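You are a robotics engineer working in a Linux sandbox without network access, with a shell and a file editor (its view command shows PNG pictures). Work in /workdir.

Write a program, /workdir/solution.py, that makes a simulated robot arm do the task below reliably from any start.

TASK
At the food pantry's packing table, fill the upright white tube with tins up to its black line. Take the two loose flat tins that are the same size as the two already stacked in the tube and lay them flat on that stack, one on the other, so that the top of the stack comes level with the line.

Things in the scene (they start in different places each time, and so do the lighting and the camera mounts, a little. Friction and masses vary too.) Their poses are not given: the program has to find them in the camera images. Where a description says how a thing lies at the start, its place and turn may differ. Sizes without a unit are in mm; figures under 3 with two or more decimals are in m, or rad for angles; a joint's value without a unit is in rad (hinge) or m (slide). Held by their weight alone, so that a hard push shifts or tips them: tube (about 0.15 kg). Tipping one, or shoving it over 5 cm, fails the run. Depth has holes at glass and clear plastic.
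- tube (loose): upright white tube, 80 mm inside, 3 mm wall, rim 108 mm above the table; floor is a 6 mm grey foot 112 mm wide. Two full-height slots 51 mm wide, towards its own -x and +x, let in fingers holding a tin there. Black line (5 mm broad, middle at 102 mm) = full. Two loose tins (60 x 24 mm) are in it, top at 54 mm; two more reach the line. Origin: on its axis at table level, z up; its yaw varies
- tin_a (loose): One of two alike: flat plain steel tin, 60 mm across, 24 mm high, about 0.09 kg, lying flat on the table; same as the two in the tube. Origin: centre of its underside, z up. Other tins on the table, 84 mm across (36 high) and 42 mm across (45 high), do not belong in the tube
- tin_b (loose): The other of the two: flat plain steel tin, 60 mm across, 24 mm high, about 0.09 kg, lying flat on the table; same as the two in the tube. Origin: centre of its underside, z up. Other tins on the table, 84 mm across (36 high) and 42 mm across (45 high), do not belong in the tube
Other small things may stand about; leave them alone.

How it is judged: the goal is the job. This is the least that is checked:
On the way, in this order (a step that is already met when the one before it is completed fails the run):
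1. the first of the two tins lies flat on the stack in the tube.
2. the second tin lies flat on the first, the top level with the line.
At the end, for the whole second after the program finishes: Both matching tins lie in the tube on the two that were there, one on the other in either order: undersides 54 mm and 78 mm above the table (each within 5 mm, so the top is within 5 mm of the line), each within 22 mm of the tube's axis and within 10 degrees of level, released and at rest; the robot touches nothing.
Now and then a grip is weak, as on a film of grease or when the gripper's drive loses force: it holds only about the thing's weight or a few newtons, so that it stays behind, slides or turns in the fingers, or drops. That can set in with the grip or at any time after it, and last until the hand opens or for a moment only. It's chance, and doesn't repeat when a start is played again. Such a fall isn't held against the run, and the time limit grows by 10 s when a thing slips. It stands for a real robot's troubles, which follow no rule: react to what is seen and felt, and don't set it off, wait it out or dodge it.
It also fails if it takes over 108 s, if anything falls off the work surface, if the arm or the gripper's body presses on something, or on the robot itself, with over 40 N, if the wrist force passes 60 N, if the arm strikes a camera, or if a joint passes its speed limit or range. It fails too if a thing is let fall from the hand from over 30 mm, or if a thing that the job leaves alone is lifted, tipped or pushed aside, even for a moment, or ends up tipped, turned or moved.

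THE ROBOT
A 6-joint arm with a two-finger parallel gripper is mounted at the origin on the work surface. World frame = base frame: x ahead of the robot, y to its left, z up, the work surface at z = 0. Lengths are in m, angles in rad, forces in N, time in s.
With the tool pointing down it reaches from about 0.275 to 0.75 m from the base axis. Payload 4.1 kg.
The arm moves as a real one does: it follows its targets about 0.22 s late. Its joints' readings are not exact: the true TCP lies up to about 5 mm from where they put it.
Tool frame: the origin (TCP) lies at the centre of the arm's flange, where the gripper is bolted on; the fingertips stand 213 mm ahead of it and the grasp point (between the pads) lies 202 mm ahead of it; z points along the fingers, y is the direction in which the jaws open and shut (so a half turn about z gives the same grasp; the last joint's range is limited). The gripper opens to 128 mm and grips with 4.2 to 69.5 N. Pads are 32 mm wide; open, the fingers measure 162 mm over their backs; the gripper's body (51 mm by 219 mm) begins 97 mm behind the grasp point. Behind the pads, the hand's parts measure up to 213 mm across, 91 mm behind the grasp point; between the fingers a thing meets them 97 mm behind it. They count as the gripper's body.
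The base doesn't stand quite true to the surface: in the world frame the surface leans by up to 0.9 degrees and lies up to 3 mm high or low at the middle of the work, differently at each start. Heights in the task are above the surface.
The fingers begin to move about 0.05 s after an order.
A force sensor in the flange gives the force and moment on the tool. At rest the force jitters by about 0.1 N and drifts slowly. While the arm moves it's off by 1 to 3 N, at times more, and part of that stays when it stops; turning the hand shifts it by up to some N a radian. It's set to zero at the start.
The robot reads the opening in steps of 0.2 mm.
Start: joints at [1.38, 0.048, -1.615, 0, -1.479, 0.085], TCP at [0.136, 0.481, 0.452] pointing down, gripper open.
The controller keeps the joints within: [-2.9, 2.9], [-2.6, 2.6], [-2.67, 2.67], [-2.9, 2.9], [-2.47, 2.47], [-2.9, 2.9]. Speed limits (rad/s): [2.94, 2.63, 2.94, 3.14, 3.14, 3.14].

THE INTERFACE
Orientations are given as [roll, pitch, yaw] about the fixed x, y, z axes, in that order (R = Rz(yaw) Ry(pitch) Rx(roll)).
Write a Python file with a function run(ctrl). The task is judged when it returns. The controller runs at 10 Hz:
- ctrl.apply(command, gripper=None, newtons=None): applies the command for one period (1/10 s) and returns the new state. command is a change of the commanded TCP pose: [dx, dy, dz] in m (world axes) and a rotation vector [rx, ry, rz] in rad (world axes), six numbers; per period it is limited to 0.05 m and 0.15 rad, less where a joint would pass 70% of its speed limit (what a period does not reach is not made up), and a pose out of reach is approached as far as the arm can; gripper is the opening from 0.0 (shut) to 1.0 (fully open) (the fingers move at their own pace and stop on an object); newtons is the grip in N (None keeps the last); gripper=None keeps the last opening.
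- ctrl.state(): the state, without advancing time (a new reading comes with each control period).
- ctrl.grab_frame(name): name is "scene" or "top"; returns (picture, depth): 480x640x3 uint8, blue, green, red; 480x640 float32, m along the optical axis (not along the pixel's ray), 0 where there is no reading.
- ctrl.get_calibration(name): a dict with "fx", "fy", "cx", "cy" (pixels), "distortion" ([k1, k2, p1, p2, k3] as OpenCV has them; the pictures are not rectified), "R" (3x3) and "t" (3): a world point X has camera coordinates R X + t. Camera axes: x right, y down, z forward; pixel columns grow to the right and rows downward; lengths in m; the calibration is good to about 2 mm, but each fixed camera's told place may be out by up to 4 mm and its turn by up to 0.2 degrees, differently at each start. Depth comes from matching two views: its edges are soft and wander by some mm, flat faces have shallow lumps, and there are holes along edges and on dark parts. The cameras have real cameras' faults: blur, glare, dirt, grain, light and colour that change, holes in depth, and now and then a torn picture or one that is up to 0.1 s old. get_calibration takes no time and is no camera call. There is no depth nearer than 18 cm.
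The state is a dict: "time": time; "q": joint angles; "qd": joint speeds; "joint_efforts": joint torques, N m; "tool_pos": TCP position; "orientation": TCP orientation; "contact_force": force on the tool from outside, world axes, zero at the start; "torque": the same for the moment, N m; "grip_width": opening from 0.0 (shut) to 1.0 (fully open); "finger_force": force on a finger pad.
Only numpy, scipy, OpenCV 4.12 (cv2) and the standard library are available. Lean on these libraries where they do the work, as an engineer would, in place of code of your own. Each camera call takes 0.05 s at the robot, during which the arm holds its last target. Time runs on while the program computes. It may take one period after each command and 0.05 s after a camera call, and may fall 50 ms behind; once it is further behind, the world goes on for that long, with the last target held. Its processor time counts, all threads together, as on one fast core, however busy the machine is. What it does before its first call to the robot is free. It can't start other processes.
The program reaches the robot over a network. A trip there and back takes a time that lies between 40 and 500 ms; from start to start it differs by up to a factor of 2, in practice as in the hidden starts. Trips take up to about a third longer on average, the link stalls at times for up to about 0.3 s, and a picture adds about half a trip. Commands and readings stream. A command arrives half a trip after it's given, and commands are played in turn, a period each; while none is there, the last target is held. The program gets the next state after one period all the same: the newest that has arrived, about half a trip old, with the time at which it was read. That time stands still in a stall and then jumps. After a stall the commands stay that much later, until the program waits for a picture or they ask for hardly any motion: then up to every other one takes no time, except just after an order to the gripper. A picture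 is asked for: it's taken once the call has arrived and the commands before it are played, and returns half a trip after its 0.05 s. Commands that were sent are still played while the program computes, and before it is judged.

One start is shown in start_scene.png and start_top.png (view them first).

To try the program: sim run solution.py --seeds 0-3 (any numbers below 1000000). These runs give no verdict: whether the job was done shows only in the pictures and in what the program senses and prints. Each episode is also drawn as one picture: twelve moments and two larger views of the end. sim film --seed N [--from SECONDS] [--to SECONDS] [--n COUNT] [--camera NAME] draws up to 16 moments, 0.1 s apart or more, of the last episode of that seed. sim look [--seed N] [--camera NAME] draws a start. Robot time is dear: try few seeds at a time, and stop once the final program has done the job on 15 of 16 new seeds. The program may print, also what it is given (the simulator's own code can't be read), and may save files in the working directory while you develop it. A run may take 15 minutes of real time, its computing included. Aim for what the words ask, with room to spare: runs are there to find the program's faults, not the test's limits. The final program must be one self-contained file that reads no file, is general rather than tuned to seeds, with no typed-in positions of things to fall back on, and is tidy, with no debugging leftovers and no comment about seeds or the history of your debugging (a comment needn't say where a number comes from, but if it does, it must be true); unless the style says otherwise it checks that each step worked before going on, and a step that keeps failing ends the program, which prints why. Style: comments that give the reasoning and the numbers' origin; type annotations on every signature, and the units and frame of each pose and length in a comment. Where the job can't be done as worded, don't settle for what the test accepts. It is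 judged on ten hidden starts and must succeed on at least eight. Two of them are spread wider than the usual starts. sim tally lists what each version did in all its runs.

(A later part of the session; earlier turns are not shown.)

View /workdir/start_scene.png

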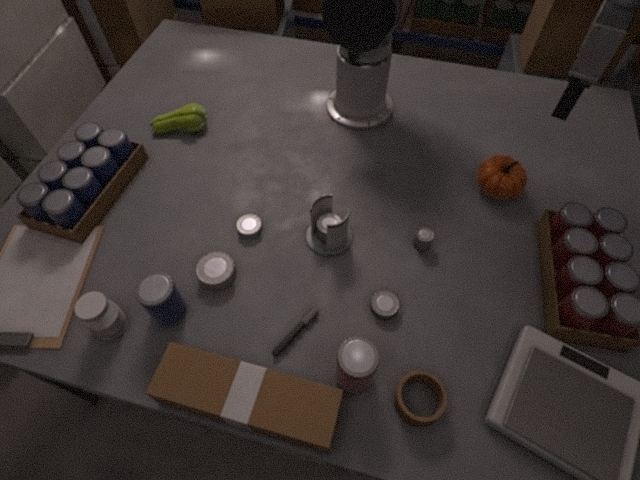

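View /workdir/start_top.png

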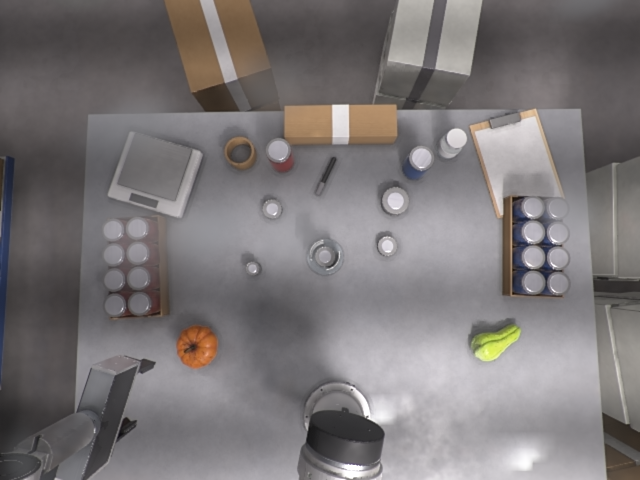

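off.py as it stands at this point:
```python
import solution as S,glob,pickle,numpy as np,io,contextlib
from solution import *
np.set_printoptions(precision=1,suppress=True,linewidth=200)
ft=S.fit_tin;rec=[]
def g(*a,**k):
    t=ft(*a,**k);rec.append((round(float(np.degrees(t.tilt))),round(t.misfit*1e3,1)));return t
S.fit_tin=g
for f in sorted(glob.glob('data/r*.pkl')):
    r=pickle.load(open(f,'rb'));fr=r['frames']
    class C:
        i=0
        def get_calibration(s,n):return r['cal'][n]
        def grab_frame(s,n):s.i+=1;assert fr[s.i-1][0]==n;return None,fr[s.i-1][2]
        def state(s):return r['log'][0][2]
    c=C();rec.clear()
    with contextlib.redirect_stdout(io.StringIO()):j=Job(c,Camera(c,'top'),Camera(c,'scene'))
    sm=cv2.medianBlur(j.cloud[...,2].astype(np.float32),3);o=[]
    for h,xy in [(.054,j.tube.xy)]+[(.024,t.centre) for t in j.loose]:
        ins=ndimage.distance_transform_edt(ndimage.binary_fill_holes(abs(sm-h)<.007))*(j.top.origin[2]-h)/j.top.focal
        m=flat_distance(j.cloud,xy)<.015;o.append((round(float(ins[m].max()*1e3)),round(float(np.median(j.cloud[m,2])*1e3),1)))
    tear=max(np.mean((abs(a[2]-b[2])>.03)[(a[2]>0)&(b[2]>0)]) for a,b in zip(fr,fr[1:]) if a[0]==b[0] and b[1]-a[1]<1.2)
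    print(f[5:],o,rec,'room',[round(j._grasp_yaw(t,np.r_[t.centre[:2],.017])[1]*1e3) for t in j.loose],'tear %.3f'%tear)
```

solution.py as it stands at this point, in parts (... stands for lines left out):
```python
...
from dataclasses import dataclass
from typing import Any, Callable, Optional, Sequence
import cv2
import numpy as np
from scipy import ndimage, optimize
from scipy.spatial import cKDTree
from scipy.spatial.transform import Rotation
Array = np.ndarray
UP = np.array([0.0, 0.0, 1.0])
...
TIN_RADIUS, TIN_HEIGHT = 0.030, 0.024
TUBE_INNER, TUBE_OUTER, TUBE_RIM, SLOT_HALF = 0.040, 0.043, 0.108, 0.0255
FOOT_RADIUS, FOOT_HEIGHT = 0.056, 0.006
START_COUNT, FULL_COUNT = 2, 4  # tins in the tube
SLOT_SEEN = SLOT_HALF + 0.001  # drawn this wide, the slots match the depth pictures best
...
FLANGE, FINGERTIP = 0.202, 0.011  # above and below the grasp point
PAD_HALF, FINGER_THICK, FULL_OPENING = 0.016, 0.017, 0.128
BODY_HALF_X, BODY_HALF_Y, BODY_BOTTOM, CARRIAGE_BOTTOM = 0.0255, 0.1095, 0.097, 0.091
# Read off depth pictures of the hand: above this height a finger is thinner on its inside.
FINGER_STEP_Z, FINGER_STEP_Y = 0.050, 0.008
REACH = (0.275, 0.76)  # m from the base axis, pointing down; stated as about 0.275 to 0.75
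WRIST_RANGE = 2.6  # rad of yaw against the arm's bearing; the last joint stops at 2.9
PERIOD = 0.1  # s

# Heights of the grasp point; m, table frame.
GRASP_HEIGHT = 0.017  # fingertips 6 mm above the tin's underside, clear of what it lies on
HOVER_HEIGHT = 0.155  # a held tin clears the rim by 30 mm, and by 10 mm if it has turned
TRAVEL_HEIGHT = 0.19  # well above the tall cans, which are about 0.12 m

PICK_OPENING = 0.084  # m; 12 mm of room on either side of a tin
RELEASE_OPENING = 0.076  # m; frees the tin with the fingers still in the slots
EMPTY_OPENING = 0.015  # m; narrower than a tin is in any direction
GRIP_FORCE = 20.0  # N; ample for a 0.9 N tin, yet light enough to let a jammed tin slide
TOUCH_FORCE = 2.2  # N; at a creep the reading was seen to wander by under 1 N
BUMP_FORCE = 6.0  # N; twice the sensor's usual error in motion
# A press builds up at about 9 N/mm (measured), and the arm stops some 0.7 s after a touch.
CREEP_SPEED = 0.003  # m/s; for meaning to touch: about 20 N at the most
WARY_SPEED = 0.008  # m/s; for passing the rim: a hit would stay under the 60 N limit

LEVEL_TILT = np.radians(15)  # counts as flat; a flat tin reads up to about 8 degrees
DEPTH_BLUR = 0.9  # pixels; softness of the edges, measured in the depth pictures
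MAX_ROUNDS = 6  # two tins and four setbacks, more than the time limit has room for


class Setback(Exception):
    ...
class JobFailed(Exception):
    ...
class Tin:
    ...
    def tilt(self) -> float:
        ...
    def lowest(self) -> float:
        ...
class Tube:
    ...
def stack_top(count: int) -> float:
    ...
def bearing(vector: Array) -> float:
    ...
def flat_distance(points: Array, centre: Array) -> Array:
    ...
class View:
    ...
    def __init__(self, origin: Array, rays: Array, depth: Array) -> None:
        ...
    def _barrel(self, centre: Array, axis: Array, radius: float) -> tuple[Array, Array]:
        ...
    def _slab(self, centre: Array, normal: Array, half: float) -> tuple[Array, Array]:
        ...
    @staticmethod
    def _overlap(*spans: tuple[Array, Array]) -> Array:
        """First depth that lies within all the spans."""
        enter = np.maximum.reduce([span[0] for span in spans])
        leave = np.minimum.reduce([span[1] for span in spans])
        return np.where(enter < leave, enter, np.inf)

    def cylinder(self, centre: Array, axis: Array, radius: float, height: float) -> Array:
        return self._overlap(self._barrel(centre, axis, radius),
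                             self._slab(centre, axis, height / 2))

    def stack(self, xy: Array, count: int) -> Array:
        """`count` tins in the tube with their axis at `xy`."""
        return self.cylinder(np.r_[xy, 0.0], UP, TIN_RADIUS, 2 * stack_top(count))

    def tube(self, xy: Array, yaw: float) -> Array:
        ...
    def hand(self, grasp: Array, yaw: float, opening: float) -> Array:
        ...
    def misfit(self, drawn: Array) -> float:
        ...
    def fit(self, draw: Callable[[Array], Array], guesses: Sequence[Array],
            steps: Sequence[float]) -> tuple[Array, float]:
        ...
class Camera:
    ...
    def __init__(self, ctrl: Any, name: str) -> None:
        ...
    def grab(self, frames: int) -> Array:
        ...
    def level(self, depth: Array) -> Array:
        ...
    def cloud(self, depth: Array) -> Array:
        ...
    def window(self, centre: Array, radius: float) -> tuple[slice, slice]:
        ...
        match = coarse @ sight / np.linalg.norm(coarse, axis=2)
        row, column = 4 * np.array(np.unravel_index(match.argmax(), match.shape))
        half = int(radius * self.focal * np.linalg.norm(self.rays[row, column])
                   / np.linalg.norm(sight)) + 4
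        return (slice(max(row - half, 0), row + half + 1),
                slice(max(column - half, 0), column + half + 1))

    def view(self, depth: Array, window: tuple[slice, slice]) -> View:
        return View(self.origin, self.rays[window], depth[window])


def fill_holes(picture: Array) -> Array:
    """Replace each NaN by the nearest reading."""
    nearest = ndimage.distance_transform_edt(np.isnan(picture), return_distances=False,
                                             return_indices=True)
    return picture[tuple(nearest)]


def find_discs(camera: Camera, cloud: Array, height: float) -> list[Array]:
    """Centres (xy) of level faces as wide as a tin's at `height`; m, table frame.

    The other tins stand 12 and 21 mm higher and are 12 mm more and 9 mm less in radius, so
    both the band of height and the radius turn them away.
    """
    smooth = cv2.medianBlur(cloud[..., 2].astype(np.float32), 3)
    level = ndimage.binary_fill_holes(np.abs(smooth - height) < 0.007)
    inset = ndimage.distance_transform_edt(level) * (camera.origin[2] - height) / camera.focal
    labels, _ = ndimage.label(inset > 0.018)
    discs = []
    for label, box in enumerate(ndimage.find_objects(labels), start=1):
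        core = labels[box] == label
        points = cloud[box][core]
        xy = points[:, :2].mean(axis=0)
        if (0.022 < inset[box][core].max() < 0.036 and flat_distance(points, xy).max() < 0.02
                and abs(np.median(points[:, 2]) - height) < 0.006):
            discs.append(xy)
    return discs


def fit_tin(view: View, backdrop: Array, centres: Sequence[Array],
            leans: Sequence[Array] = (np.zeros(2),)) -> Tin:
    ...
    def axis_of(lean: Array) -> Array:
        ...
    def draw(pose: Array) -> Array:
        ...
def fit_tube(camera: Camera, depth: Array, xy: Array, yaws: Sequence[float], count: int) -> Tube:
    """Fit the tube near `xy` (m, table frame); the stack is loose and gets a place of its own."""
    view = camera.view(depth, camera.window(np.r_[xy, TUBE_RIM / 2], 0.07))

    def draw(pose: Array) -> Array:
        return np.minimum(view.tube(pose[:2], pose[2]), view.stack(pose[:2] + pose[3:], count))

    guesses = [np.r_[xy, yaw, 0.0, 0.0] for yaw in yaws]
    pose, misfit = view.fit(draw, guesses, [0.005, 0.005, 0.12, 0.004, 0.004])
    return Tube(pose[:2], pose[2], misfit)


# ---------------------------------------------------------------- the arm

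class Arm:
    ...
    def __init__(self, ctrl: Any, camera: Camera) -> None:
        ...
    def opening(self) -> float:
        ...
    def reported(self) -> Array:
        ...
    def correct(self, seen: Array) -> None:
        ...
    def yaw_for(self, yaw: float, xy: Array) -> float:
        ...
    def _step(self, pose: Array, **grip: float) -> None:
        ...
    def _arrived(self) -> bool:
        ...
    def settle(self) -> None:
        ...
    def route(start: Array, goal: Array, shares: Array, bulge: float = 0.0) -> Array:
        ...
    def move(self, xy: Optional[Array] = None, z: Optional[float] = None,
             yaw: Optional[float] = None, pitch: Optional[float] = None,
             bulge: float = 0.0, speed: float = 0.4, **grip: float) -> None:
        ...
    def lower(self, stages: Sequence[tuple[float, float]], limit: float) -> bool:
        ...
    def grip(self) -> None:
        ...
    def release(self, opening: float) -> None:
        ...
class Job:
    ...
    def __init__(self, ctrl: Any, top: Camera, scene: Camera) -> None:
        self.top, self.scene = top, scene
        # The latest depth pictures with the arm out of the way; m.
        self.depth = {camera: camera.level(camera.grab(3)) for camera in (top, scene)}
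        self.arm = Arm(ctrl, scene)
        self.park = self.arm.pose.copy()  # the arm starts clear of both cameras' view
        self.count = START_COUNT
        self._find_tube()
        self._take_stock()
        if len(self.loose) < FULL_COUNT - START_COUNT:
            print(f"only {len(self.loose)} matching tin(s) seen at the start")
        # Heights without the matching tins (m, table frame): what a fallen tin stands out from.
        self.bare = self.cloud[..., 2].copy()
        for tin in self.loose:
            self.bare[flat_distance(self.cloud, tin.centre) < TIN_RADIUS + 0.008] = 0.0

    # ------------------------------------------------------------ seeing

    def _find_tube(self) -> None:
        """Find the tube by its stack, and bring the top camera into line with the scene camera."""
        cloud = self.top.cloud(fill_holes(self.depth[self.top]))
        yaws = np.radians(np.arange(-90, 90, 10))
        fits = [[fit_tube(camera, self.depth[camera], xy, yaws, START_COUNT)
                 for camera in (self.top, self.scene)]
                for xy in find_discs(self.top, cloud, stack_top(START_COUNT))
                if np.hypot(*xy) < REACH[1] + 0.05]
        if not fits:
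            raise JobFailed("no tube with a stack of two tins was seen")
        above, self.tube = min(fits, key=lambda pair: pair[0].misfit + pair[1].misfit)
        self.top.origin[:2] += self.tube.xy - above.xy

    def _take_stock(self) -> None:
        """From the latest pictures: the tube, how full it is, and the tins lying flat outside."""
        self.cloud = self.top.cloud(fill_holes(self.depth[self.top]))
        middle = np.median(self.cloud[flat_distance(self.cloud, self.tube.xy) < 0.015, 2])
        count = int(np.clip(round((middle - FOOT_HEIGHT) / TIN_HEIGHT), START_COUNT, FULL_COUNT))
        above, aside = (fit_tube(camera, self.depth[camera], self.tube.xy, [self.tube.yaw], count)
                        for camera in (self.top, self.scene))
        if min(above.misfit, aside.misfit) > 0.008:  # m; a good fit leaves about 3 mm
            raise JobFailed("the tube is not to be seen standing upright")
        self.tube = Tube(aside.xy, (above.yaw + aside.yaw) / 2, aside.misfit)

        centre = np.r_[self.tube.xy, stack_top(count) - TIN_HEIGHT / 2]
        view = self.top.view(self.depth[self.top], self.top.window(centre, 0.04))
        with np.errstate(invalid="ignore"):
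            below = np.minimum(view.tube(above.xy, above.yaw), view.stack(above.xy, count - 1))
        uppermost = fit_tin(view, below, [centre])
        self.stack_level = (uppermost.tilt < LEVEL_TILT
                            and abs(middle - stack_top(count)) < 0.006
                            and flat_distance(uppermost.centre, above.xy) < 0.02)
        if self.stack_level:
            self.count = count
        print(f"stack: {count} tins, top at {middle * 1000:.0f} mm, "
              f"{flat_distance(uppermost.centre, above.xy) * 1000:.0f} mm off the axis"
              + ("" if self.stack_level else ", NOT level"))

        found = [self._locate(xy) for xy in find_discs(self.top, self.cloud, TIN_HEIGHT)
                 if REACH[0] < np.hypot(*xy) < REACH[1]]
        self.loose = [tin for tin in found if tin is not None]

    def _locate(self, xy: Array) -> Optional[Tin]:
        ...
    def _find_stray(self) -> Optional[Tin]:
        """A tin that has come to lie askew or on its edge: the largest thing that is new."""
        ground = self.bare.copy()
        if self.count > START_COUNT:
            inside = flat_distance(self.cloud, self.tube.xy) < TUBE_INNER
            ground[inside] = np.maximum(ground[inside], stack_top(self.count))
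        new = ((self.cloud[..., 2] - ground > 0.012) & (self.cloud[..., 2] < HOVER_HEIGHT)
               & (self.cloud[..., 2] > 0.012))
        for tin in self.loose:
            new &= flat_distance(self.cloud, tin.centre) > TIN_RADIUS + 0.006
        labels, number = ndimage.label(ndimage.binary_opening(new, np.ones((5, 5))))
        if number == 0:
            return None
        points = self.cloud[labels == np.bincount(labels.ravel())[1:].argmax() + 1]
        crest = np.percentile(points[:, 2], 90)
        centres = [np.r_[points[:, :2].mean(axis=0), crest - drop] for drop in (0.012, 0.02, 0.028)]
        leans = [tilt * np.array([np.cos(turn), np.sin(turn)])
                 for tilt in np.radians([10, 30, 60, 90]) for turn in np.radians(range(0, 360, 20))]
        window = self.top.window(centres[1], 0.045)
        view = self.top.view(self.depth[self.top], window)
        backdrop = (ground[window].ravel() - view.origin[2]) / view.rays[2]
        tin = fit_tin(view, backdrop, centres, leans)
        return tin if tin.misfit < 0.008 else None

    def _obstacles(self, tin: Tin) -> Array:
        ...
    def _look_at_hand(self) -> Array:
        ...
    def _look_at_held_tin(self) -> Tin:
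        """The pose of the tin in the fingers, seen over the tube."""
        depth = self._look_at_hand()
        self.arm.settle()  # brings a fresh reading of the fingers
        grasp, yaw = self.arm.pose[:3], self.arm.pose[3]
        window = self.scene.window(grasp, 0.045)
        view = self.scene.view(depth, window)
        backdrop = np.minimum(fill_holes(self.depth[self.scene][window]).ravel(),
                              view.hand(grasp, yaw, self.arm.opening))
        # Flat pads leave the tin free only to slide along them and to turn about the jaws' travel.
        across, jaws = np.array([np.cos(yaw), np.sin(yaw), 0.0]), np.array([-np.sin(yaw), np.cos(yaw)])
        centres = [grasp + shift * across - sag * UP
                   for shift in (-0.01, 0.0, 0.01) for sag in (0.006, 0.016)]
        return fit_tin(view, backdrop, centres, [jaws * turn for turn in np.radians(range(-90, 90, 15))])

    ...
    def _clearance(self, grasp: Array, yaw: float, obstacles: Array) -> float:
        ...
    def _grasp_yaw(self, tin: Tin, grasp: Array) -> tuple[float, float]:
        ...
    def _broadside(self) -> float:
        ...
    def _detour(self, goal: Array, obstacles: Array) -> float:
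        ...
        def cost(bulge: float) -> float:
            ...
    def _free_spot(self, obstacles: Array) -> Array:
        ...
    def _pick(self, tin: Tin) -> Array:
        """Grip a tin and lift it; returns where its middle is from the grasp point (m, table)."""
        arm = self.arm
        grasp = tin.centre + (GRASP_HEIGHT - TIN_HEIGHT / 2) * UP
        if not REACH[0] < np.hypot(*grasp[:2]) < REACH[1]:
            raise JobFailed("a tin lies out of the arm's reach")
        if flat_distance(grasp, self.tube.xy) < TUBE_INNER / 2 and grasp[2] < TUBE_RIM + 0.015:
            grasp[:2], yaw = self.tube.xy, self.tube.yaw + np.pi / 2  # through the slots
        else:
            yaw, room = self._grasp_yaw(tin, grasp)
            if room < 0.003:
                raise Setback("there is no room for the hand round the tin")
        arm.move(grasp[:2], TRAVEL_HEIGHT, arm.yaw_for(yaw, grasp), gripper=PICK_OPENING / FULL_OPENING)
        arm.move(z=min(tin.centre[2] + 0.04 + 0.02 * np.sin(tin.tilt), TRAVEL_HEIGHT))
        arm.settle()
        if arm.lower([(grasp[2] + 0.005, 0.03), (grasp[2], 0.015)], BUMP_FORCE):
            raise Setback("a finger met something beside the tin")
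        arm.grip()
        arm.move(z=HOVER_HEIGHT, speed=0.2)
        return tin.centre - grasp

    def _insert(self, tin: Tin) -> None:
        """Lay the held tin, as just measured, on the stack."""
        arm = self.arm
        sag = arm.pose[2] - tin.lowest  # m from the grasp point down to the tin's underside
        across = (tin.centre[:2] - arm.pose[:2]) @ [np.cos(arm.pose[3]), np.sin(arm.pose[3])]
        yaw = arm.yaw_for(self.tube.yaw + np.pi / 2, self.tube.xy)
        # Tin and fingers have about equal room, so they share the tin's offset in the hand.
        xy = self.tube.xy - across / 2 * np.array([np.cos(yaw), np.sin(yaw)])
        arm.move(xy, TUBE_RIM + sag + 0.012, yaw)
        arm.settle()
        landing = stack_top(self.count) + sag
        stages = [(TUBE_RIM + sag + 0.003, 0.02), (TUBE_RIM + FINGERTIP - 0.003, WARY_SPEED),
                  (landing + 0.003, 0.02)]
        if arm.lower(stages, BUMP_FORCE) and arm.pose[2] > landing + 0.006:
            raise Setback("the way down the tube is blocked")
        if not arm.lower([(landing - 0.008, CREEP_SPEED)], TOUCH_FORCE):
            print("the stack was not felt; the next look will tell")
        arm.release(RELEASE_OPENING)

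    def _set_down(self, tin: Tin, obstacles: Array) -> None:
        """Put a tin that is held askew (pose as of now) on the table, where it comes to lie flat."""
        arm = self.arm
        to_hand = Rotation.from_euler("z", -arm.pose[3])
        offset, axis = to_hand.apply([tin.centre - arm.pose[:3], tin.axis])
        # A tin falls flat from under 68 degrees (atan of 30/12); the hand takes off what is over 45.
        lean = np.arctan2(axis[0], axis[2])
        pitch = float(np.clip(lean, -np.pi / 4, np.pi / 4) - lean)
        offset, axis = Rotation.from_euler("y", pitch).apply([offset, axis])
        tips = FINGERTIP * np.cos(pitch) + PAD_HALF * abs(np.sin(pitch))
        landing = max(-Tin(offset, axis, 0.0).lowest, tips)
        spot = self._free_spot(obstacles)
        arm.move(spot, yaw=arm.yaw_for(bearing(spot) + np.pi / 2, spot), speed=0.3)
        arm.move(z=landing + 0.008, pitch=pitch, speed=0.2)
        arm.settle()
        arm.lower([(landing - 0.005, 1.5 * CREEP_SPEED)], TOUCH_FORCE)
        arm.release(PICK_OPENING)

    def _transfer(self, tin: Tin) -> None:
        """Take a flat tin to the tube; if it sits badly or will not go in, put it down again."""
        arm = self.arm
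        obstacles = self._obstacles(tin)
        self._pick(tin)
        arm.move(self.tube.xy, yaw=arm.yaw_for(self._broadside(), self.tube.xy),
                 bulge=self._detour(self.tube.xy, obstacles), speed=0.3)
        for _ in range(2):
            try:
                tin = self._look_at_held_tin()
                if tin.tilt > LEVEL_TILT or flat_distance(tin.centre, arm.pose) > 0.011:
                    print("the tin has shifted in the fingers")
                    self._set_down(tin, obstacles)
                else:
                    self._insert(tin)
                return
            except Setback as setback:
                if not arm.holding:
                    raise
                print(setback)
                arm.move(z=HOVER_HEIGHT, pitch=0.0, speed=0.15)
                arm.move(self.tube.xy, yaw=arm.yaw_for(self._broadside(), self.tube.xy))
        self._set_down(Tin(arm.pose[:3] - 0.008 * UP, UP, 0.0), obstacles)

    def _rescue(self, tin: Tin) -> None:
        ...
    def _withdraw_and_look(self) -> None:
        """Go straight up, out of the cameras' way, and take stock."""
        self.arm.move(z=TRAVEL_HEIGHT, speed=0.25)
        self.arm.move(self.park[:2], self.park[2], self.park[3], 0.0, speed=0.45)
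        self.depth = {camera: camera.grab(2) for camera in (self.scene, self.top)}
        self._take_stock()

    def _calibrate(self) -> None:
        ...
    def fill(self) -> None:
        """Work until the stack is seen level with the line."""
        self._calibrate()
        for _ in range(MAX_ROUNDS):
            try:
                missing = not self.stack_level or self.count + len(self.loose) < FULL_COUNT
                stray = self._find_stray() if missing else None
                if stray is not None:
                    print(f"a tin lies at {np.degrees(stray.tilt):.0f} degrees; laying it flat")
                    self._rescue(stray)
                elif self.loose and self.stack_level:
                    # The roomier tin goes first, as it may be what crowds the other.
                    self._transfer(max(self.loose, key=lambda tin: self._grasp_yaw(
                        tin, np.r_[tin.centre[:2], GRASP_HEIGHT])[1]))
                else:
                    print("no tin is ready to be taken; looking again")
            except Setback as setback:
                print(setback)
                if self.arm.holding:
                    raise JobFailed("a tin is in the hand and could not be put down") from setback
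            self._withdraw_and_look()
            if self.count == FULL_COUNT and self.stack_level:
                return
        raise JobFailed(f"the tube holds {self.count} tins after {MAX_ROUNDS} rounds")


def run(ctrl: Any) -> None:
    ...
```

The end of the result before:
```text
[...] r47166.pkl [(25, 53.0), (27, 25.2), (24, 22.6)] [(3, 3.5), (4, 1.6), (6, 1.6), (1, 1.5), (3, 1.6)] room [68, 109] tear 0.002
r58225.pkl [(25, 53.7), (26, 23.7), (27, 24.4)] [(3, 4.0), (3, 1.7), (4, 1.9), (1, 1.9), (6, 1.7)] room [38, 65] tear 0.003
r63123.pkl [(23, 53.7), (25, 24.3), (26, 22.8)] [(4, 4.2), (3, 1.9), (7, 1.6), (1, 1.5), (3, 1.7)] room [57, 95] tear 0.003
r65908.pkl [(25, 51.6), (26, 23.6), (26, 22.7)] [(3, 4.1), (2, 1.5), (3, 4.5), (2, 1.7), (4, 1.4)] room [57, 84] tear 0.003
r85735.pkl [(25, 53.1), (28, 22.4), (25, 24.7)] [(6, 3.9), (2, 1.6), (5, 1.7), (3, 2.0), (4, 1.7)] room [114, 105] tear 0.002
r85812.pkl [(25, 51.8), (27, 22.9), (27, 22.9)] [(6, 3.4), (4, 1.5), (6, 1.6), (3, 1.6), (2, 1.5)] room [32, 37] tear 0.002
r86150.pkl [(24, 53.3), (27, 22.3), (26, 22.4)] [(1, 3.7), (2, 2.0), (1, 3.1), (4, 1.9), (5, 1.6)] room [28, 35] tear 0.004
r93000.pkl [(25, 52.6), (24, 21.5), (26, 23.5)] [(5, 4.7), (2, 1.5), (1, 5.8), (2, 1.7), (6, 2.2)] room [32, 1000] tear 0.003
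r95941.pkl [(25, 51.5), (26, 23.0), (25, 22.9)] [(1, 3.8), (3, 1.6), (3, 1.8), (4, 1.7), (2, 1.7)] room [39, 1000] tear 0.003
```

```bash
cd /workdir; python3 - <<'E'
s=open('solution.py').read()
def R(a,b):
    global s
    assert s.count(a)==1,a
    s=s.replace(a,b)
R("""    The other tins stand 12 and 21 mm higher and are 12 mm more and 9 mm less in radius, so
    both the band of height and the radius turn them away.
""","""    The wrong tins stand 12 and 21 mm higher than a right one, outside the band of height.
    Soft edges make the 30 mm radius read as 23 to 28 mm.
""")
R("inset > 0.018)","inset > 0.015)")
R("(0.022 < inset[box][core].max() < 0.036 and flat_distance(points, xy).max() < 0.02\n","(0.018 < inset[box][core].max() < 0.036 and flat_distance(points, xy).max() < 0.025\n")
R("""    guesses = [np.r_[xy, yaw, 0.0, 0.0] for yaw in yaws]
""","""    shifts = (-0.008, 0.0, 0.008)  # m; the cameras may disagree by over 10 mm
    guesses = [np.r_[xy + (dx, dy), yaw, 0.0, 0.0] for dx in shifts for dy in shifts for yaw in yaws]
""")
R("was seen to wander by under 1 N","was seen to wander by about 1 N")
R("for meaning to touch: about 20 N at the most","for a touch that is meant, which then peaks at some 20 N")
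R("for passing the rim: a hit would stay under the 60 N limit","for passing the rim: a hit would peak at 50 to 55 N, the limit is 60")
R("""        self._find_tube()
        self._take_stock()
        if len(self.loose) < FULL_COUNT - START_COUNT:
            print(f"only {len(self.loose)} matching tin(s) seen at the start")
""","""        self._study(self._find_everything)
""")
R('''    def _find_tube(self) -> None:
        """Find the tube by its stack, and bring the top camera into line with the scene camera."""
''','''    def _study(self, analysis: Callable[[], None]) -> None:
        """Run an analysis of the latest pictures, taking new ones if it cannot make them out."""
        for _ in range(3):
            try:
                analysis()
                return
            except Setback as setback:
                print(setback)
                self.depth = {camera: camera.grab(3) for camera in self.depth}
        raise JobFailed("three looks at the table were of no use")

    def _find_everything(self) -> None:
        """Find the tube by its stack, line the top camera up with the other, and find the tins."""
''')
R("""raise JobFailed("no tube with""","""raise Setback("no tube with""")
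R("""        self.top.origin[:2] += self.tube.xy - above.xy
""","""        self.top.origin[:2] += self.tube.xy - above.xy
        self._take_stock()
        if self.count + len(self.loose) < FULL_COUNT:
            raise Setback(f"only {len(self.loose)} matching tin(s) seen within reach")
""")
R("""            raise JobFailed("the tube is not to be seen standing upright")
""","""            raise Setback("the tube is not to be seen standing upright")
        if flat_distance(above.xy, aside.xy) > 0.008 or abs(above.yaw - aside.yaw) > np.radians(12):
            raise Setback("the cameras disagree about the tube")
""")
R("""        self.top.origin[:2] += self.tube.xy - above.xy
""","""        self.top.origin[:2] += self.tube.xy - above.xy
""")
R("""for camera in (self.scene, self.top)}
        self._take_stock()
""","""for camera in (self.scene, self.top)}
        self._study(self._take_stock)
""")
R("""        return tin if tin.misfit < 0.008 else None
""","""        well_laid = tin.tilt < LEVEL_TILT and flat_distance(tin.centre, self.tube.xy) < 0.012
        return tin if tin.misfit < 0.008 and not well_laid else None
""")
R("landing - 0.005, 1.5","landing - 0.008, 1.5")
R("""    def cylinder(self, centre: Array, axis: Array, radius: float, height: float) -> Array:
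""","""    def cylinder(self, centre: Array, axis: Array, radius: float, height: float) -> Array:
        \"\"\"A solid cylinder with its middle at `centre`.\"\"\"
""")
R("""    def view(self, depth: Array, window: tuple[slice, slice]) -> View:
""","""    def view(self, depth: Array, window: tuple[slice, slice]) -> View:
        \"\"\"The part of a depth picture (m) to fit a shape in.\"\"\"
""")
R("""    guesses = [np.r_[xy + (dx, dy), yaw, 0.0, 0.0] for dx in shifts for dy in shifts for yaw in yaws]
""","""    guesses = [np.r_[xy + (dx, dy), yaw, 0.0, 0.0]
               for dx in shifts for dy in shifts for yaw in yaws]
""")
R("""        across, jaws = np.array([np.cos(yaw), np.sin(yaw), 0.0]), np.array([-np.sin(yaw), np.cos(yaw)])
""","""        across, jaws, _ = Rotation.from_euler("z", yaw).as_matrix().T
""")
R("""        return fit_tin(view, backdrop, centres, [jaws * turn for turn in np.radians(range(-90, 90, 15))])
""","""        leans = [jaws[:2] * turn for turn in np.radians(range(-90, 90, 15))]
        return fit_tin(view, backdrop, centres, leans)
""")
R("""        arm.move(grasp[:2], TRAVEL_HEIGHT, arm.yaw_for(yaw, grasp), gripper=PICK_OPENING / FULL_OPENING)
""","""        arm.move(grasp[:2], TRAVEL_HEIGHT, arm.yaw_for(yaw, grasp),
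                 gripper=PICK_OPENING / FULL_OPENING)
        # Stop with the fingertips some 15 mm over the tin and feel the rest of the way.
""")
R("""        stages = [(TUBE_RIM""","""        # Slow from just before the tin enters the tube until the fingertips are in the slots.
        stages = [(TUBE_RIM""")
R("""        landing = stack_top(self.count) + sag
""","""        landing = stack_top(self.count) + sag  # m, table frame; the grasp point at touchdown
""")
R("""                if tin.tilt > LEVEL_TILT or flat""","""                # Shared out, 11 mm off centre still leaves tin and fingers 4 mm of room each.
                if tin.tilt > LEVEL_TILT or flat""")
R("""        self._set_down(Tin(arm.pose[:3] - 0.008 * UP, UP, 0.0), obstacles)""",
"""        self._set_down(Tin(arm.pose[:3] - GRASP_LIFT * UP, UP, 0.0), obstacles)""")
R("""tin.centre + (GRASP_HEIGHT - TIN_HEIGHT / 2) * UP""","tin.centre + GRASP_LIFT * UP")
R("""tin, np.r_[tin.centre[:2], GRASP_HEIGHT])[1]))""","tin, tin.centre + GRASP_LIFT * UP)[1]))")
R("""# Heights of the grasp point; m, table frame.
GRASP_HEIGHT = 0.017  # fingertips 6 mm above the tin's underside, clear of what it lies on
""","""GRASP_LIFT = 0.005  # m above a tin's middle: the fingertips stay 6 mm clear of what it lies on
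# Heights of the grasp point; m, table frame.
""")
R('''        """Put a tin that is held askew (pose as of now) on the table, where it comes to lie flat."""''',
'''        """Put the held tin (at its present pose) on the table, where it comes to lie flat."""''')
R("""        self.count = START_COUNT
""","""        self.count = START_COUNT  # tins last seen lying level in the tube
""")
R("""        self.top.origin[:2] += self.tube.xy - above.xy
""","""        self.top.origin[:2] += self.tube.xy - above.xy
""")
R("""        self.cloud = self.top.cloud(fill_holes(self.depth[self.top]))
""","""        self.cloud = self.top.cloud(fill_holes(self.depth[self.top]))  # m, table frame
""")
R("""        if self.stack_level:
""","""        if self.stack_level:
""")
R("""        self.stack_level = (""","""        # The top camera reads the height to about 3 mm; a tin over 20 mm off is not in the tube.
        self.stack_level = (""")
R("""        ground = self.bare.copy()
""","""        ground = self.bare.copy()  # m, table frame; heights to expect without such a tin
""")
open('solution.py','w').write(s)
E
awk 'length>102{print FILENAME": "FNR": "length}' solution.py; python3 off.py | cut -c1-200; sim run solution.py --seeds 100-107
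```

```text
r112002.pkl [(25, 51.6), (26, 23.9), (24, 23.5)] [(5, 3.6), (3, 1.7), (8, 1.5), (3, 1.7), (1, 1.6)] room [73, 71] tear 0.005
r115265.pkl [(24, 54.5), (26, 22.1), (26, 22.8)] [(5, 4.2), (2, 1.5), (2, 1.5), (3, 1.8), (3, 1.9)] room [81, 1000] tear 0.003
r126996.pkl [(26, 52.2), (25, 22.2), (27, 21.8)] [(2, 4.2), (2, 1.8), (2, 1.8), (2, 1.8), (3, 1.6)] room [26, 27] tear 0.003
r36656.pkl [(23, 55.3), (25, 21.0), (24, 23.5)] [(4, 4.4), (2, 1.5), (1, 1.4), (3, 1.8), (5, 1.7)] room [91, 92] tear 0.004
r47166.pkl [(25, 53.0), (27, 25.2), (24, 22.6)] [(4, 3.5), (4, 1.6), (6, 1.6), (1, 1.5), (4, 1.6)] room [68, 109] tear 0.002
r58225.pkl [(25, 53.7), (26, 23.7), (27, 24.5)] [(3, 4.1), (2, 1.7), (4, 1.9), (1, 1.9), (6, 1.7)] room [38, 66] tear 0.003
r63123.pkl [(23, 53.7), (25, 24.3), (26, 22.7)] [(4, 4.2), (4, 1.9), (7, 1.6), (2, 1.5), (1, 1.7)] room [57, 96] tear 0.003
r65908.pkl [(25, 51.6), (26, 23.6), (26, 22.9)] [(3, 4.1), (2, 1.5), (3, 4.5), (1, 1.7), (4, 1.4)] room [57, 84] tear 0.003
r85735.pkl [(25, 53.1), (28, 22.4), (25, 24.8)] [(5, 4.1), (2, 1.6), (5, 1.7), (3, 2.0), (3, 1.7)] room [114, 104] tear 0.002
r85812.pkl [(25, 51.9), (27, 23.0), (27, 22.9)] [(5, 3.2), (4, 1.5), (6, 1.6), (2, 1.6), (2, 1.5)] room [33, 37] tear 0.002
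r86150.pkl [(24, 53.2), (27, 22.3), (26, 22.4)] [(2, 3.7), (2, 2.0), (1, 3.1), (2, 1.9), (5, 1.6)] room [28, 36] tear 0.004
r93000.pkl [(25, 52.7), (24, 21.5), (26, 23.5)] [(4, 4.7), (2, 1.5), (1, 5.8), (2, 1.7), (3, 2.3)] room [32, 1000] tear 0.003
r95941.pkl [(25, 51.5), (26, 23.0), (25, 22.9)] [(2, 3.8), (3, 1.6), (3, 1.8), (3, 1.7), (2, 1.7)] room [39, 1000] tear 0.003
seed 100: ran (69.4 s, 0.97 s of it while the program computed)
  peaks (forces smoothed over 0.04 s; joint_speed as a share of its limit): {'wrist_N': 26.61, 'joint_speed': 0.34}
  printed:
    stack: 2 tins, top at 52 mm, 3 mm off the axis
    stack: 3 tins, top at 75 mm, 2 mm off the axis
    stack: 4 tins, top at 99 mm, 1 mm off the axis
    done: the stack is level with the line
seed 101: ran (68.68 s, 1.23 s of it while the program computed)
  peaks (forces smoothed over 0.04 s; joint_speed as a share of its limit): {'wrist_N': 17.3, 'joint_speed': 0.38}
  printed:
    stack: 2 tins, top at 52 mm, 4 mm off the axis
    stack: 3 tins, top at 76 mm, 4 mm off the axis
    stack: 4 tins, top at 101 mm, 1 mm off the axis
    done: the stack is level with the line
seed 102: ran (64.78 s, 1.37 s of it while the program computed)
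  peaks (forces smoothed over 0.04 s; joint_speed as a share of its limit): {'wrist_N': 24.81, 'joint_speed': 0.39}
  printed:
    stack: 2 tins, top at 53 mm, 3 mm off the axis
    stack: 3 tins, top at 78 mm, 2 mm off the axis
    stack: 4 tins, top at 101 mm, 4 mm off the axis
    done: the stack is level with the line
seed 103: ran (65.97 s, 1.1 s of it while the program computed)
  peaks (forces smoothed over 0.04 s; joint_speed as a share of its limit): {'wrist_N': 14.49, 'joint_speed': 0.39}
  printed:
    stack: 2 tins, top at 54 mm, 2 mm off the axis
    stack: 3 tins, top at 77 mm, 1 mm off the axis
    stack: 4 tins, top at 101 mm, 1 mm off the axis
    done: the stack is level with the line
seed 104: ran (62.9 s, 1.43 s of it while the program computed)
  peaks (forces smoothed over 0.04 s; joint_speed as a share of its limit): {'wrist_N': 14.3, 'joint_speed': 0.38}
  printed:
    stack: 2 tins, top at 53 mm, 2 mm off the axis
    stack: 3 tins, top at 77 mm, 1 mm off the axis
    stack: 4 tins, top at 100 mm, 1 mm off the axis
    done: the stack is level with the line
seed 105: ran (72.69 s, 1.62 s of it while the program computed)
  peaks (forces smoothed over 0.04 s; joint_speed as a share of its limit): {'wrist_N': 20.74, 'joint_speed': 0.39}
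  printed:
    stack: 2 tins, top at 53 mm, 3 mm off the axis
    stack: 3 tins, top at 77 mm, 2 mm off the axis
    stack: 4 tins, top at 101 mm, 1 mm off the axis
    done: the stack is level with the line
seed 106: ran (79.04 s, 1.33 s of it while the program computed)
  peaks (forces smoothed over 0.04 s; joint_speed as a share of its limit): {'wrist_N': 17.76, 'joint_speed': 0.36}
  printed:
    stack: 2 tins, top at 53 mm, 4 mm off the axis
    stack: 3 tins, top at 77 mm, 3 mm off the axis
    stack: 4 tins, top at 102 mm, 3 mm off the axis
    done: the stack is level with the line
seed 107: ran (75.53 s, 1.51 s of it while the program computed)
  peaks (forces smoothed over 0.04 s; joint_speed as a share of its limit): {'wrist_N': 19.98, 'joint_speed': 0.39}
  printed:
    stack: 2 tins, top at 53 mm, 3 mm off the axis
    stack: 3 tins, top at 77 mm, 5 mm off the axis
    stack: 4 tins, top at 101 mm, 3 mm off the axis
    done: the stack is level with the line
seed 100 drawn, picture: /workdir/pics/film_26_100.png
seed 101 drawn, picture: /workdir/pics/film_26_101.png
seed 102 drawn, picture: /workdir/pics/film_26_102.png
seed 103 drawn, picture: /workdir/pics/film_26_103.png
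seed 104 drawn, picture: /workdir/pics/film_26_104.png
seed 105 drawn, picture: /workdir/pics/film_26_105.png
seed 106 drawn, picture: /workdir/pics/film_26_106.png
seed 107 drawn, picture: /workdir/pics/film_26_107.png
8 run
```

```bash
cd /workdir; sim run solution.py --seeds 108-115; python3 - <<'E'
import cv2,glob,numpy as np
for a in(100,108):
    T=[]
    for s in range(a,a+8):
        im=cv2.imread(glob.glob(f'pics/film_*_{s}.png')[0])
        st=cv2.resize(im[:225,:300],(600,450),interpolation=cv2.INTER_CUBIC);en=im[675:,600:]
        T.append(np.hstack([st[90:400,60:540],en[90:400,60:540]]));cv2.putText(T[-1],str(s),(5,20),0,.7,(0,255,255),2)
    cv2.imwrite(f'pics/sum{a}.png',np.vstack([np.hstack(T[i:i+2]) for i in range(0,8,2)]))
E
```

View /workdir/pics/sum100.png

View /workdir/pics/sum108.png

```text
seed 108: ran (61.65 s, 1.38 s of it while the program computed)
  peaks (forces smoothed over 0.04 s; joint_speed as a share of its limit): {'wrist_N': 27.32, 'joint_speed': 0.38}
  printed:
    stack: 2 tins, top at 53 mm, 2 mm off the axis
    stack: 3 tins, top at 76 mm, 1 mm off the axis
    stack: 4 tins, top at 100 mm, 2 mm off the axis
    done: the stack is level with the line
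seed 109: ran (67.13 s, 1.38 s of it while the program computed)
  peaks (forces smoothed over 0.04 s; joint_speed as a share of its limit): {'wrist_N': 18.65, 'joint_speed': 0.37}
  printed:
    stack: 2 tins, top at 53 mm, 2 mm off the axis
    stack: 3 tins, top at 77 mm, 2 mm off the axis
    stack: 4 tins, top at 102 mm, 1 mm off the axis
    done: the stack is level with the line
seed 110: ran (68.28 s, 1.08 s of it while the program computed)
  peaks (forces smoothed over 0.04 s; joint_speed as a share of its limit): {'wrist_N': 24.77, 'joint_speed': 0.38}
  printed:
    stack: 2 tins, top at 52 mm, 2 mm off the axis
    stack: 3 tins, top at 76 mm, 4 mm off the axis
    stack: 4 tins, top at 100 mm, 5 mm off the axis
    done: the stack is level with the line
seed 111: ran (70.5 s, 0.97 s of it while the program computed)
  peaks (forces smoothed over 0.04 s; joint_speed as a share of its limit): {'wrist_N': 28.8, 'joint_speed': 0.4}
  printed:
    stack: 2 tins, top at 52 mm, 3 mm off the axis
    stack: 3 tins, top at 76 mm, 2 mm off the axis
    stack: 4 tins, top at 101 mm, 4 mm off the axis
    done: the stack is level with the line
seed 112: ran (62.47 s, 1.14 s of it while the program computed)
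  peaks (forces smoothed over 0.04 s; joint_speed as a share of its limit): {'wrist_N': 32.74, 'joint_speed': 0.37}
  printed:
    stack: 2 tins, top at 53 mm, 2 mm off the axis
    stack: 3 tins, top at 77 mm, 2 mm off the axis
    stack: 4 tins, top at 101 mm, 4 mm off the axis
    done: the stack is level with the line
seed 113: ran (64.24 s, 1.29 s of it while the program computed)
  peaks (forces smoothed over 0.04 s; joint_speed as a share of its limit): {'wrist_N': 25.79, 'joint_speed': 0.39}
  printed:
    stack: 2 tins, top at 53 mm, 4 mm off the axis
    stack: 3 tins, top at 77 mm, 4 mm off the axis
    stack: 4 tins, top at 102 mm, 2 mm off the axis
    done: the stack is level with the line
seed 114: ran (66.13 s, 1.22 s of it while the program computed)
  peaks (forces smoothed over 0.04 s; joint_speed as a share of its limit): {'wrist_N': 23.6, 'joint_speed': 0.42}
  printed:
    stack: 2 tins, top at 54 mm, 4 mm off the axis
    stack: 3 tins, top at 78 mm, 5 mm off the axis
    stack: 4 tins, top at 103 mm, 6 mm off the axis
    done: the stack is level with the line
seed 115: ran (70.47 s, 1.37 s of it while the program computed)
  peaks (forces smoothed over 0.04 s; joint_speed as a share of its limit): {'wrist_N': 23.04, 'joint_speed': 0.45}
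  printed:
    stack: 2 tins, top at 52 mm, 2 mm off the axis
    stack: 3 tins, top at 77 mm, 4 mm off the axis
    stack: 4 tins, top at 100 mm, 4 mm off the axis
    done: the stack is level with the line
seed 108 drawn, picture: /workdir/pics/film_34_108.png
seed 109 drawn, picture: /workdir/pics/film_34_109.png
seed 110 drawn, picture: /workdir/pics/film_34_110.png
seed 111 drawn, picture: /workdir/pics/film_34_111.png
seed 112 drawn, picture: /workdir/pics/film_34_112.png
seed 113 drawn, picture: /workdir/pics/film_34_113.png
seed 114 drawn, picture: /workdir/pics/film_34_114.png
seed 115 drawn, picture: /workdir/pics/film_34_115.png
8 run
```

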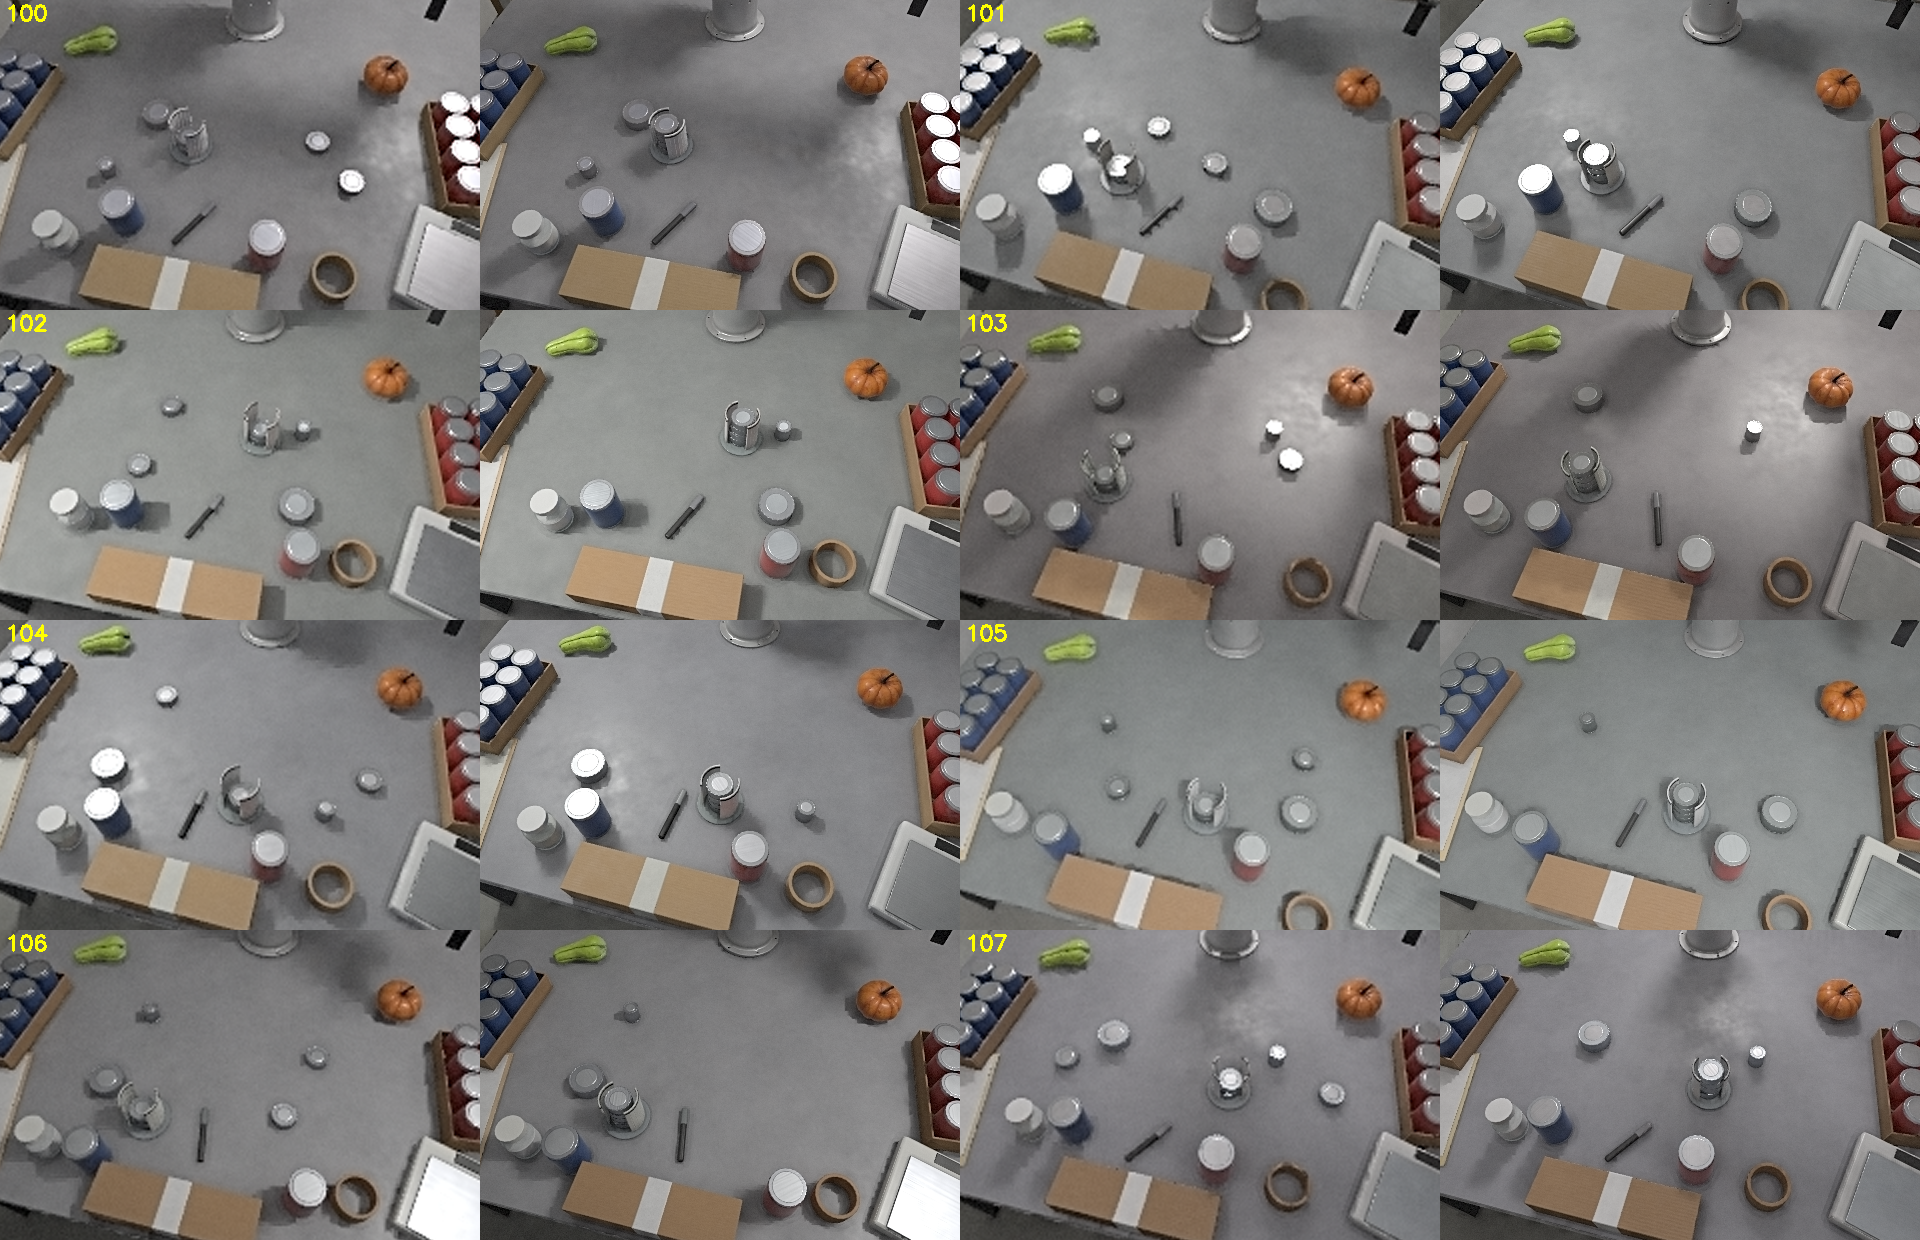

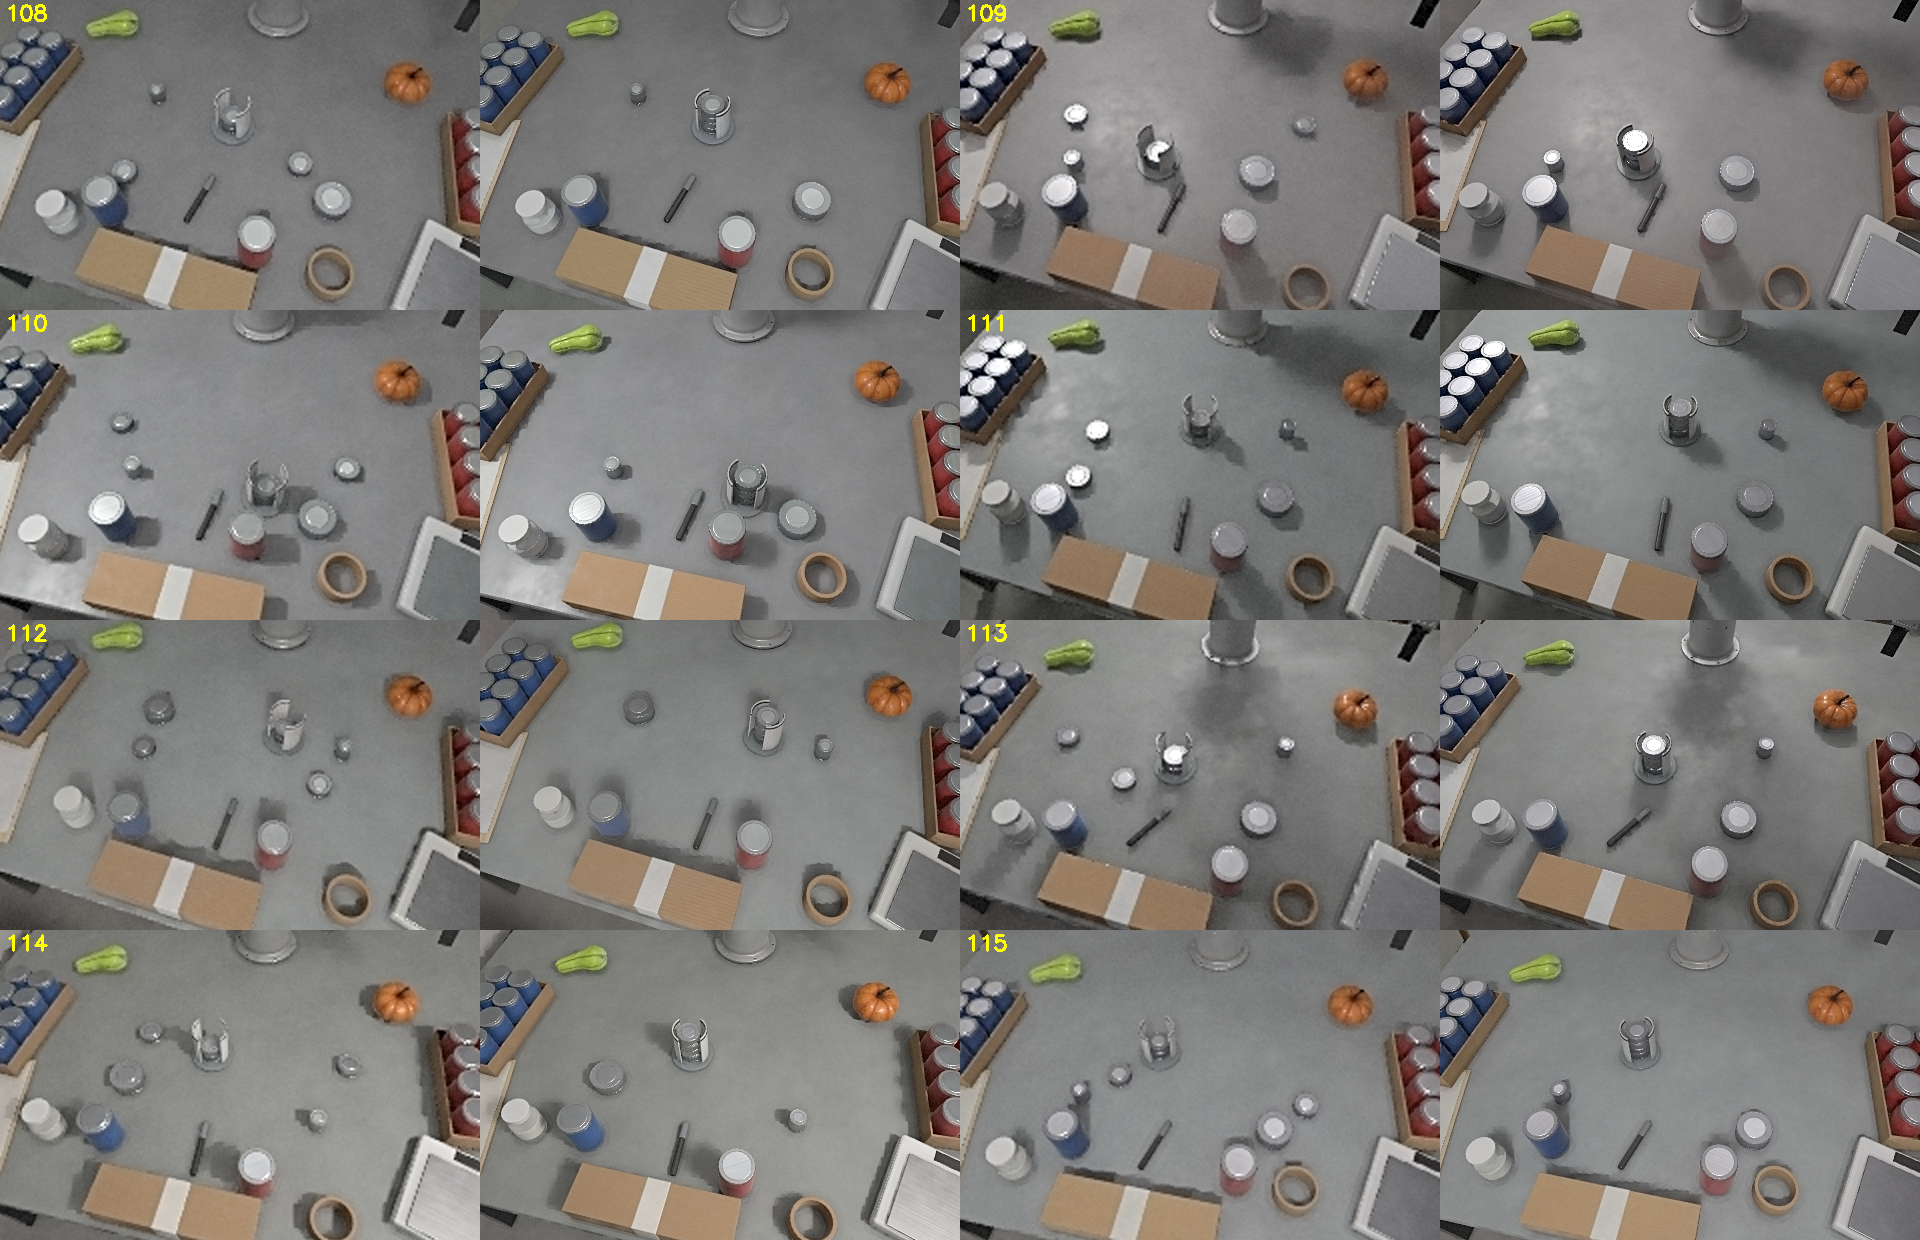

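```bash
cd /workdir; mkdir -p dev; mv dev*.py f_*.py v?.py probe*.py lib0.py lg.py off.py reach.py mkdev.py data dev/; rm -rf __pycache__; ls; grep -n -i "seed\|debug\|open(\|pickle" solution.py; wc -l solution.py; sim tally
```

```text
dev
pics
solution.py
start_scene.png
start_top.png
873 solution.py
version 1, probe.py: 3 runs, on seeds 0-2; peak wrist force 0 N, highest fall 0 mm, largest shift of a thing to be left alone 0 mm
version 2, probe2.py: 1 runs, on seeds 2; peak wrist force 2 N, highest fall 0 mm, largest shift of a thing to be left alone 0 mm
version 3, dev.py: 2 runs, on seeds 0-1; peak wrist force 30 N, highest fall 0 mm, largest shift of a thing to be left alone 0 mm
version 4, dev.py: 6 runs, on seeds 10-15; peak wrist force 23 N, highest fall 0 mm, largest shift of a thing to be left alone 0 mm
version 5, dev_a.py: 1 runs, on seeds 20; peak wrist force 16 N, highest fall 116 mm, largest shift of a thing to be left alone 0 mm
version 6, dev_b.py: 1 runs, on seeds 21; peak wrist force 22 N, highest fall 664 mm, largest shift of a thing to be left alone 0 mm
version 7, dev_c.py: 1 runs, on seeds 22; peak wrist force 21 N, highest fall 4 mm, largest shift of a thing to be left alone 0 mm
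version 8, dev_d.py: 1 runs, on seeds 23; peak wrist force 21 N, highest fall 6 mm, largest shift of a thing to be left alone 0 mm
version 9, dev_e.py: 1 runs, on seeds 24; peak wrist force 2 N, highest fall 35 mm, largest shift of a thing to be left alone 1 mm
version 10, reach.py: 1 runs, on seeds 30; peak wrist force 2 N, highest fall 0 mm, largest shift of a thing to be left alone 0 mm
version 11, solution.py as it stands: 16 runs, on seeds 100-115; peak wrist force 33 N, highest fall 0 mm, largest shift of a thing to be left alone 0 mm
```

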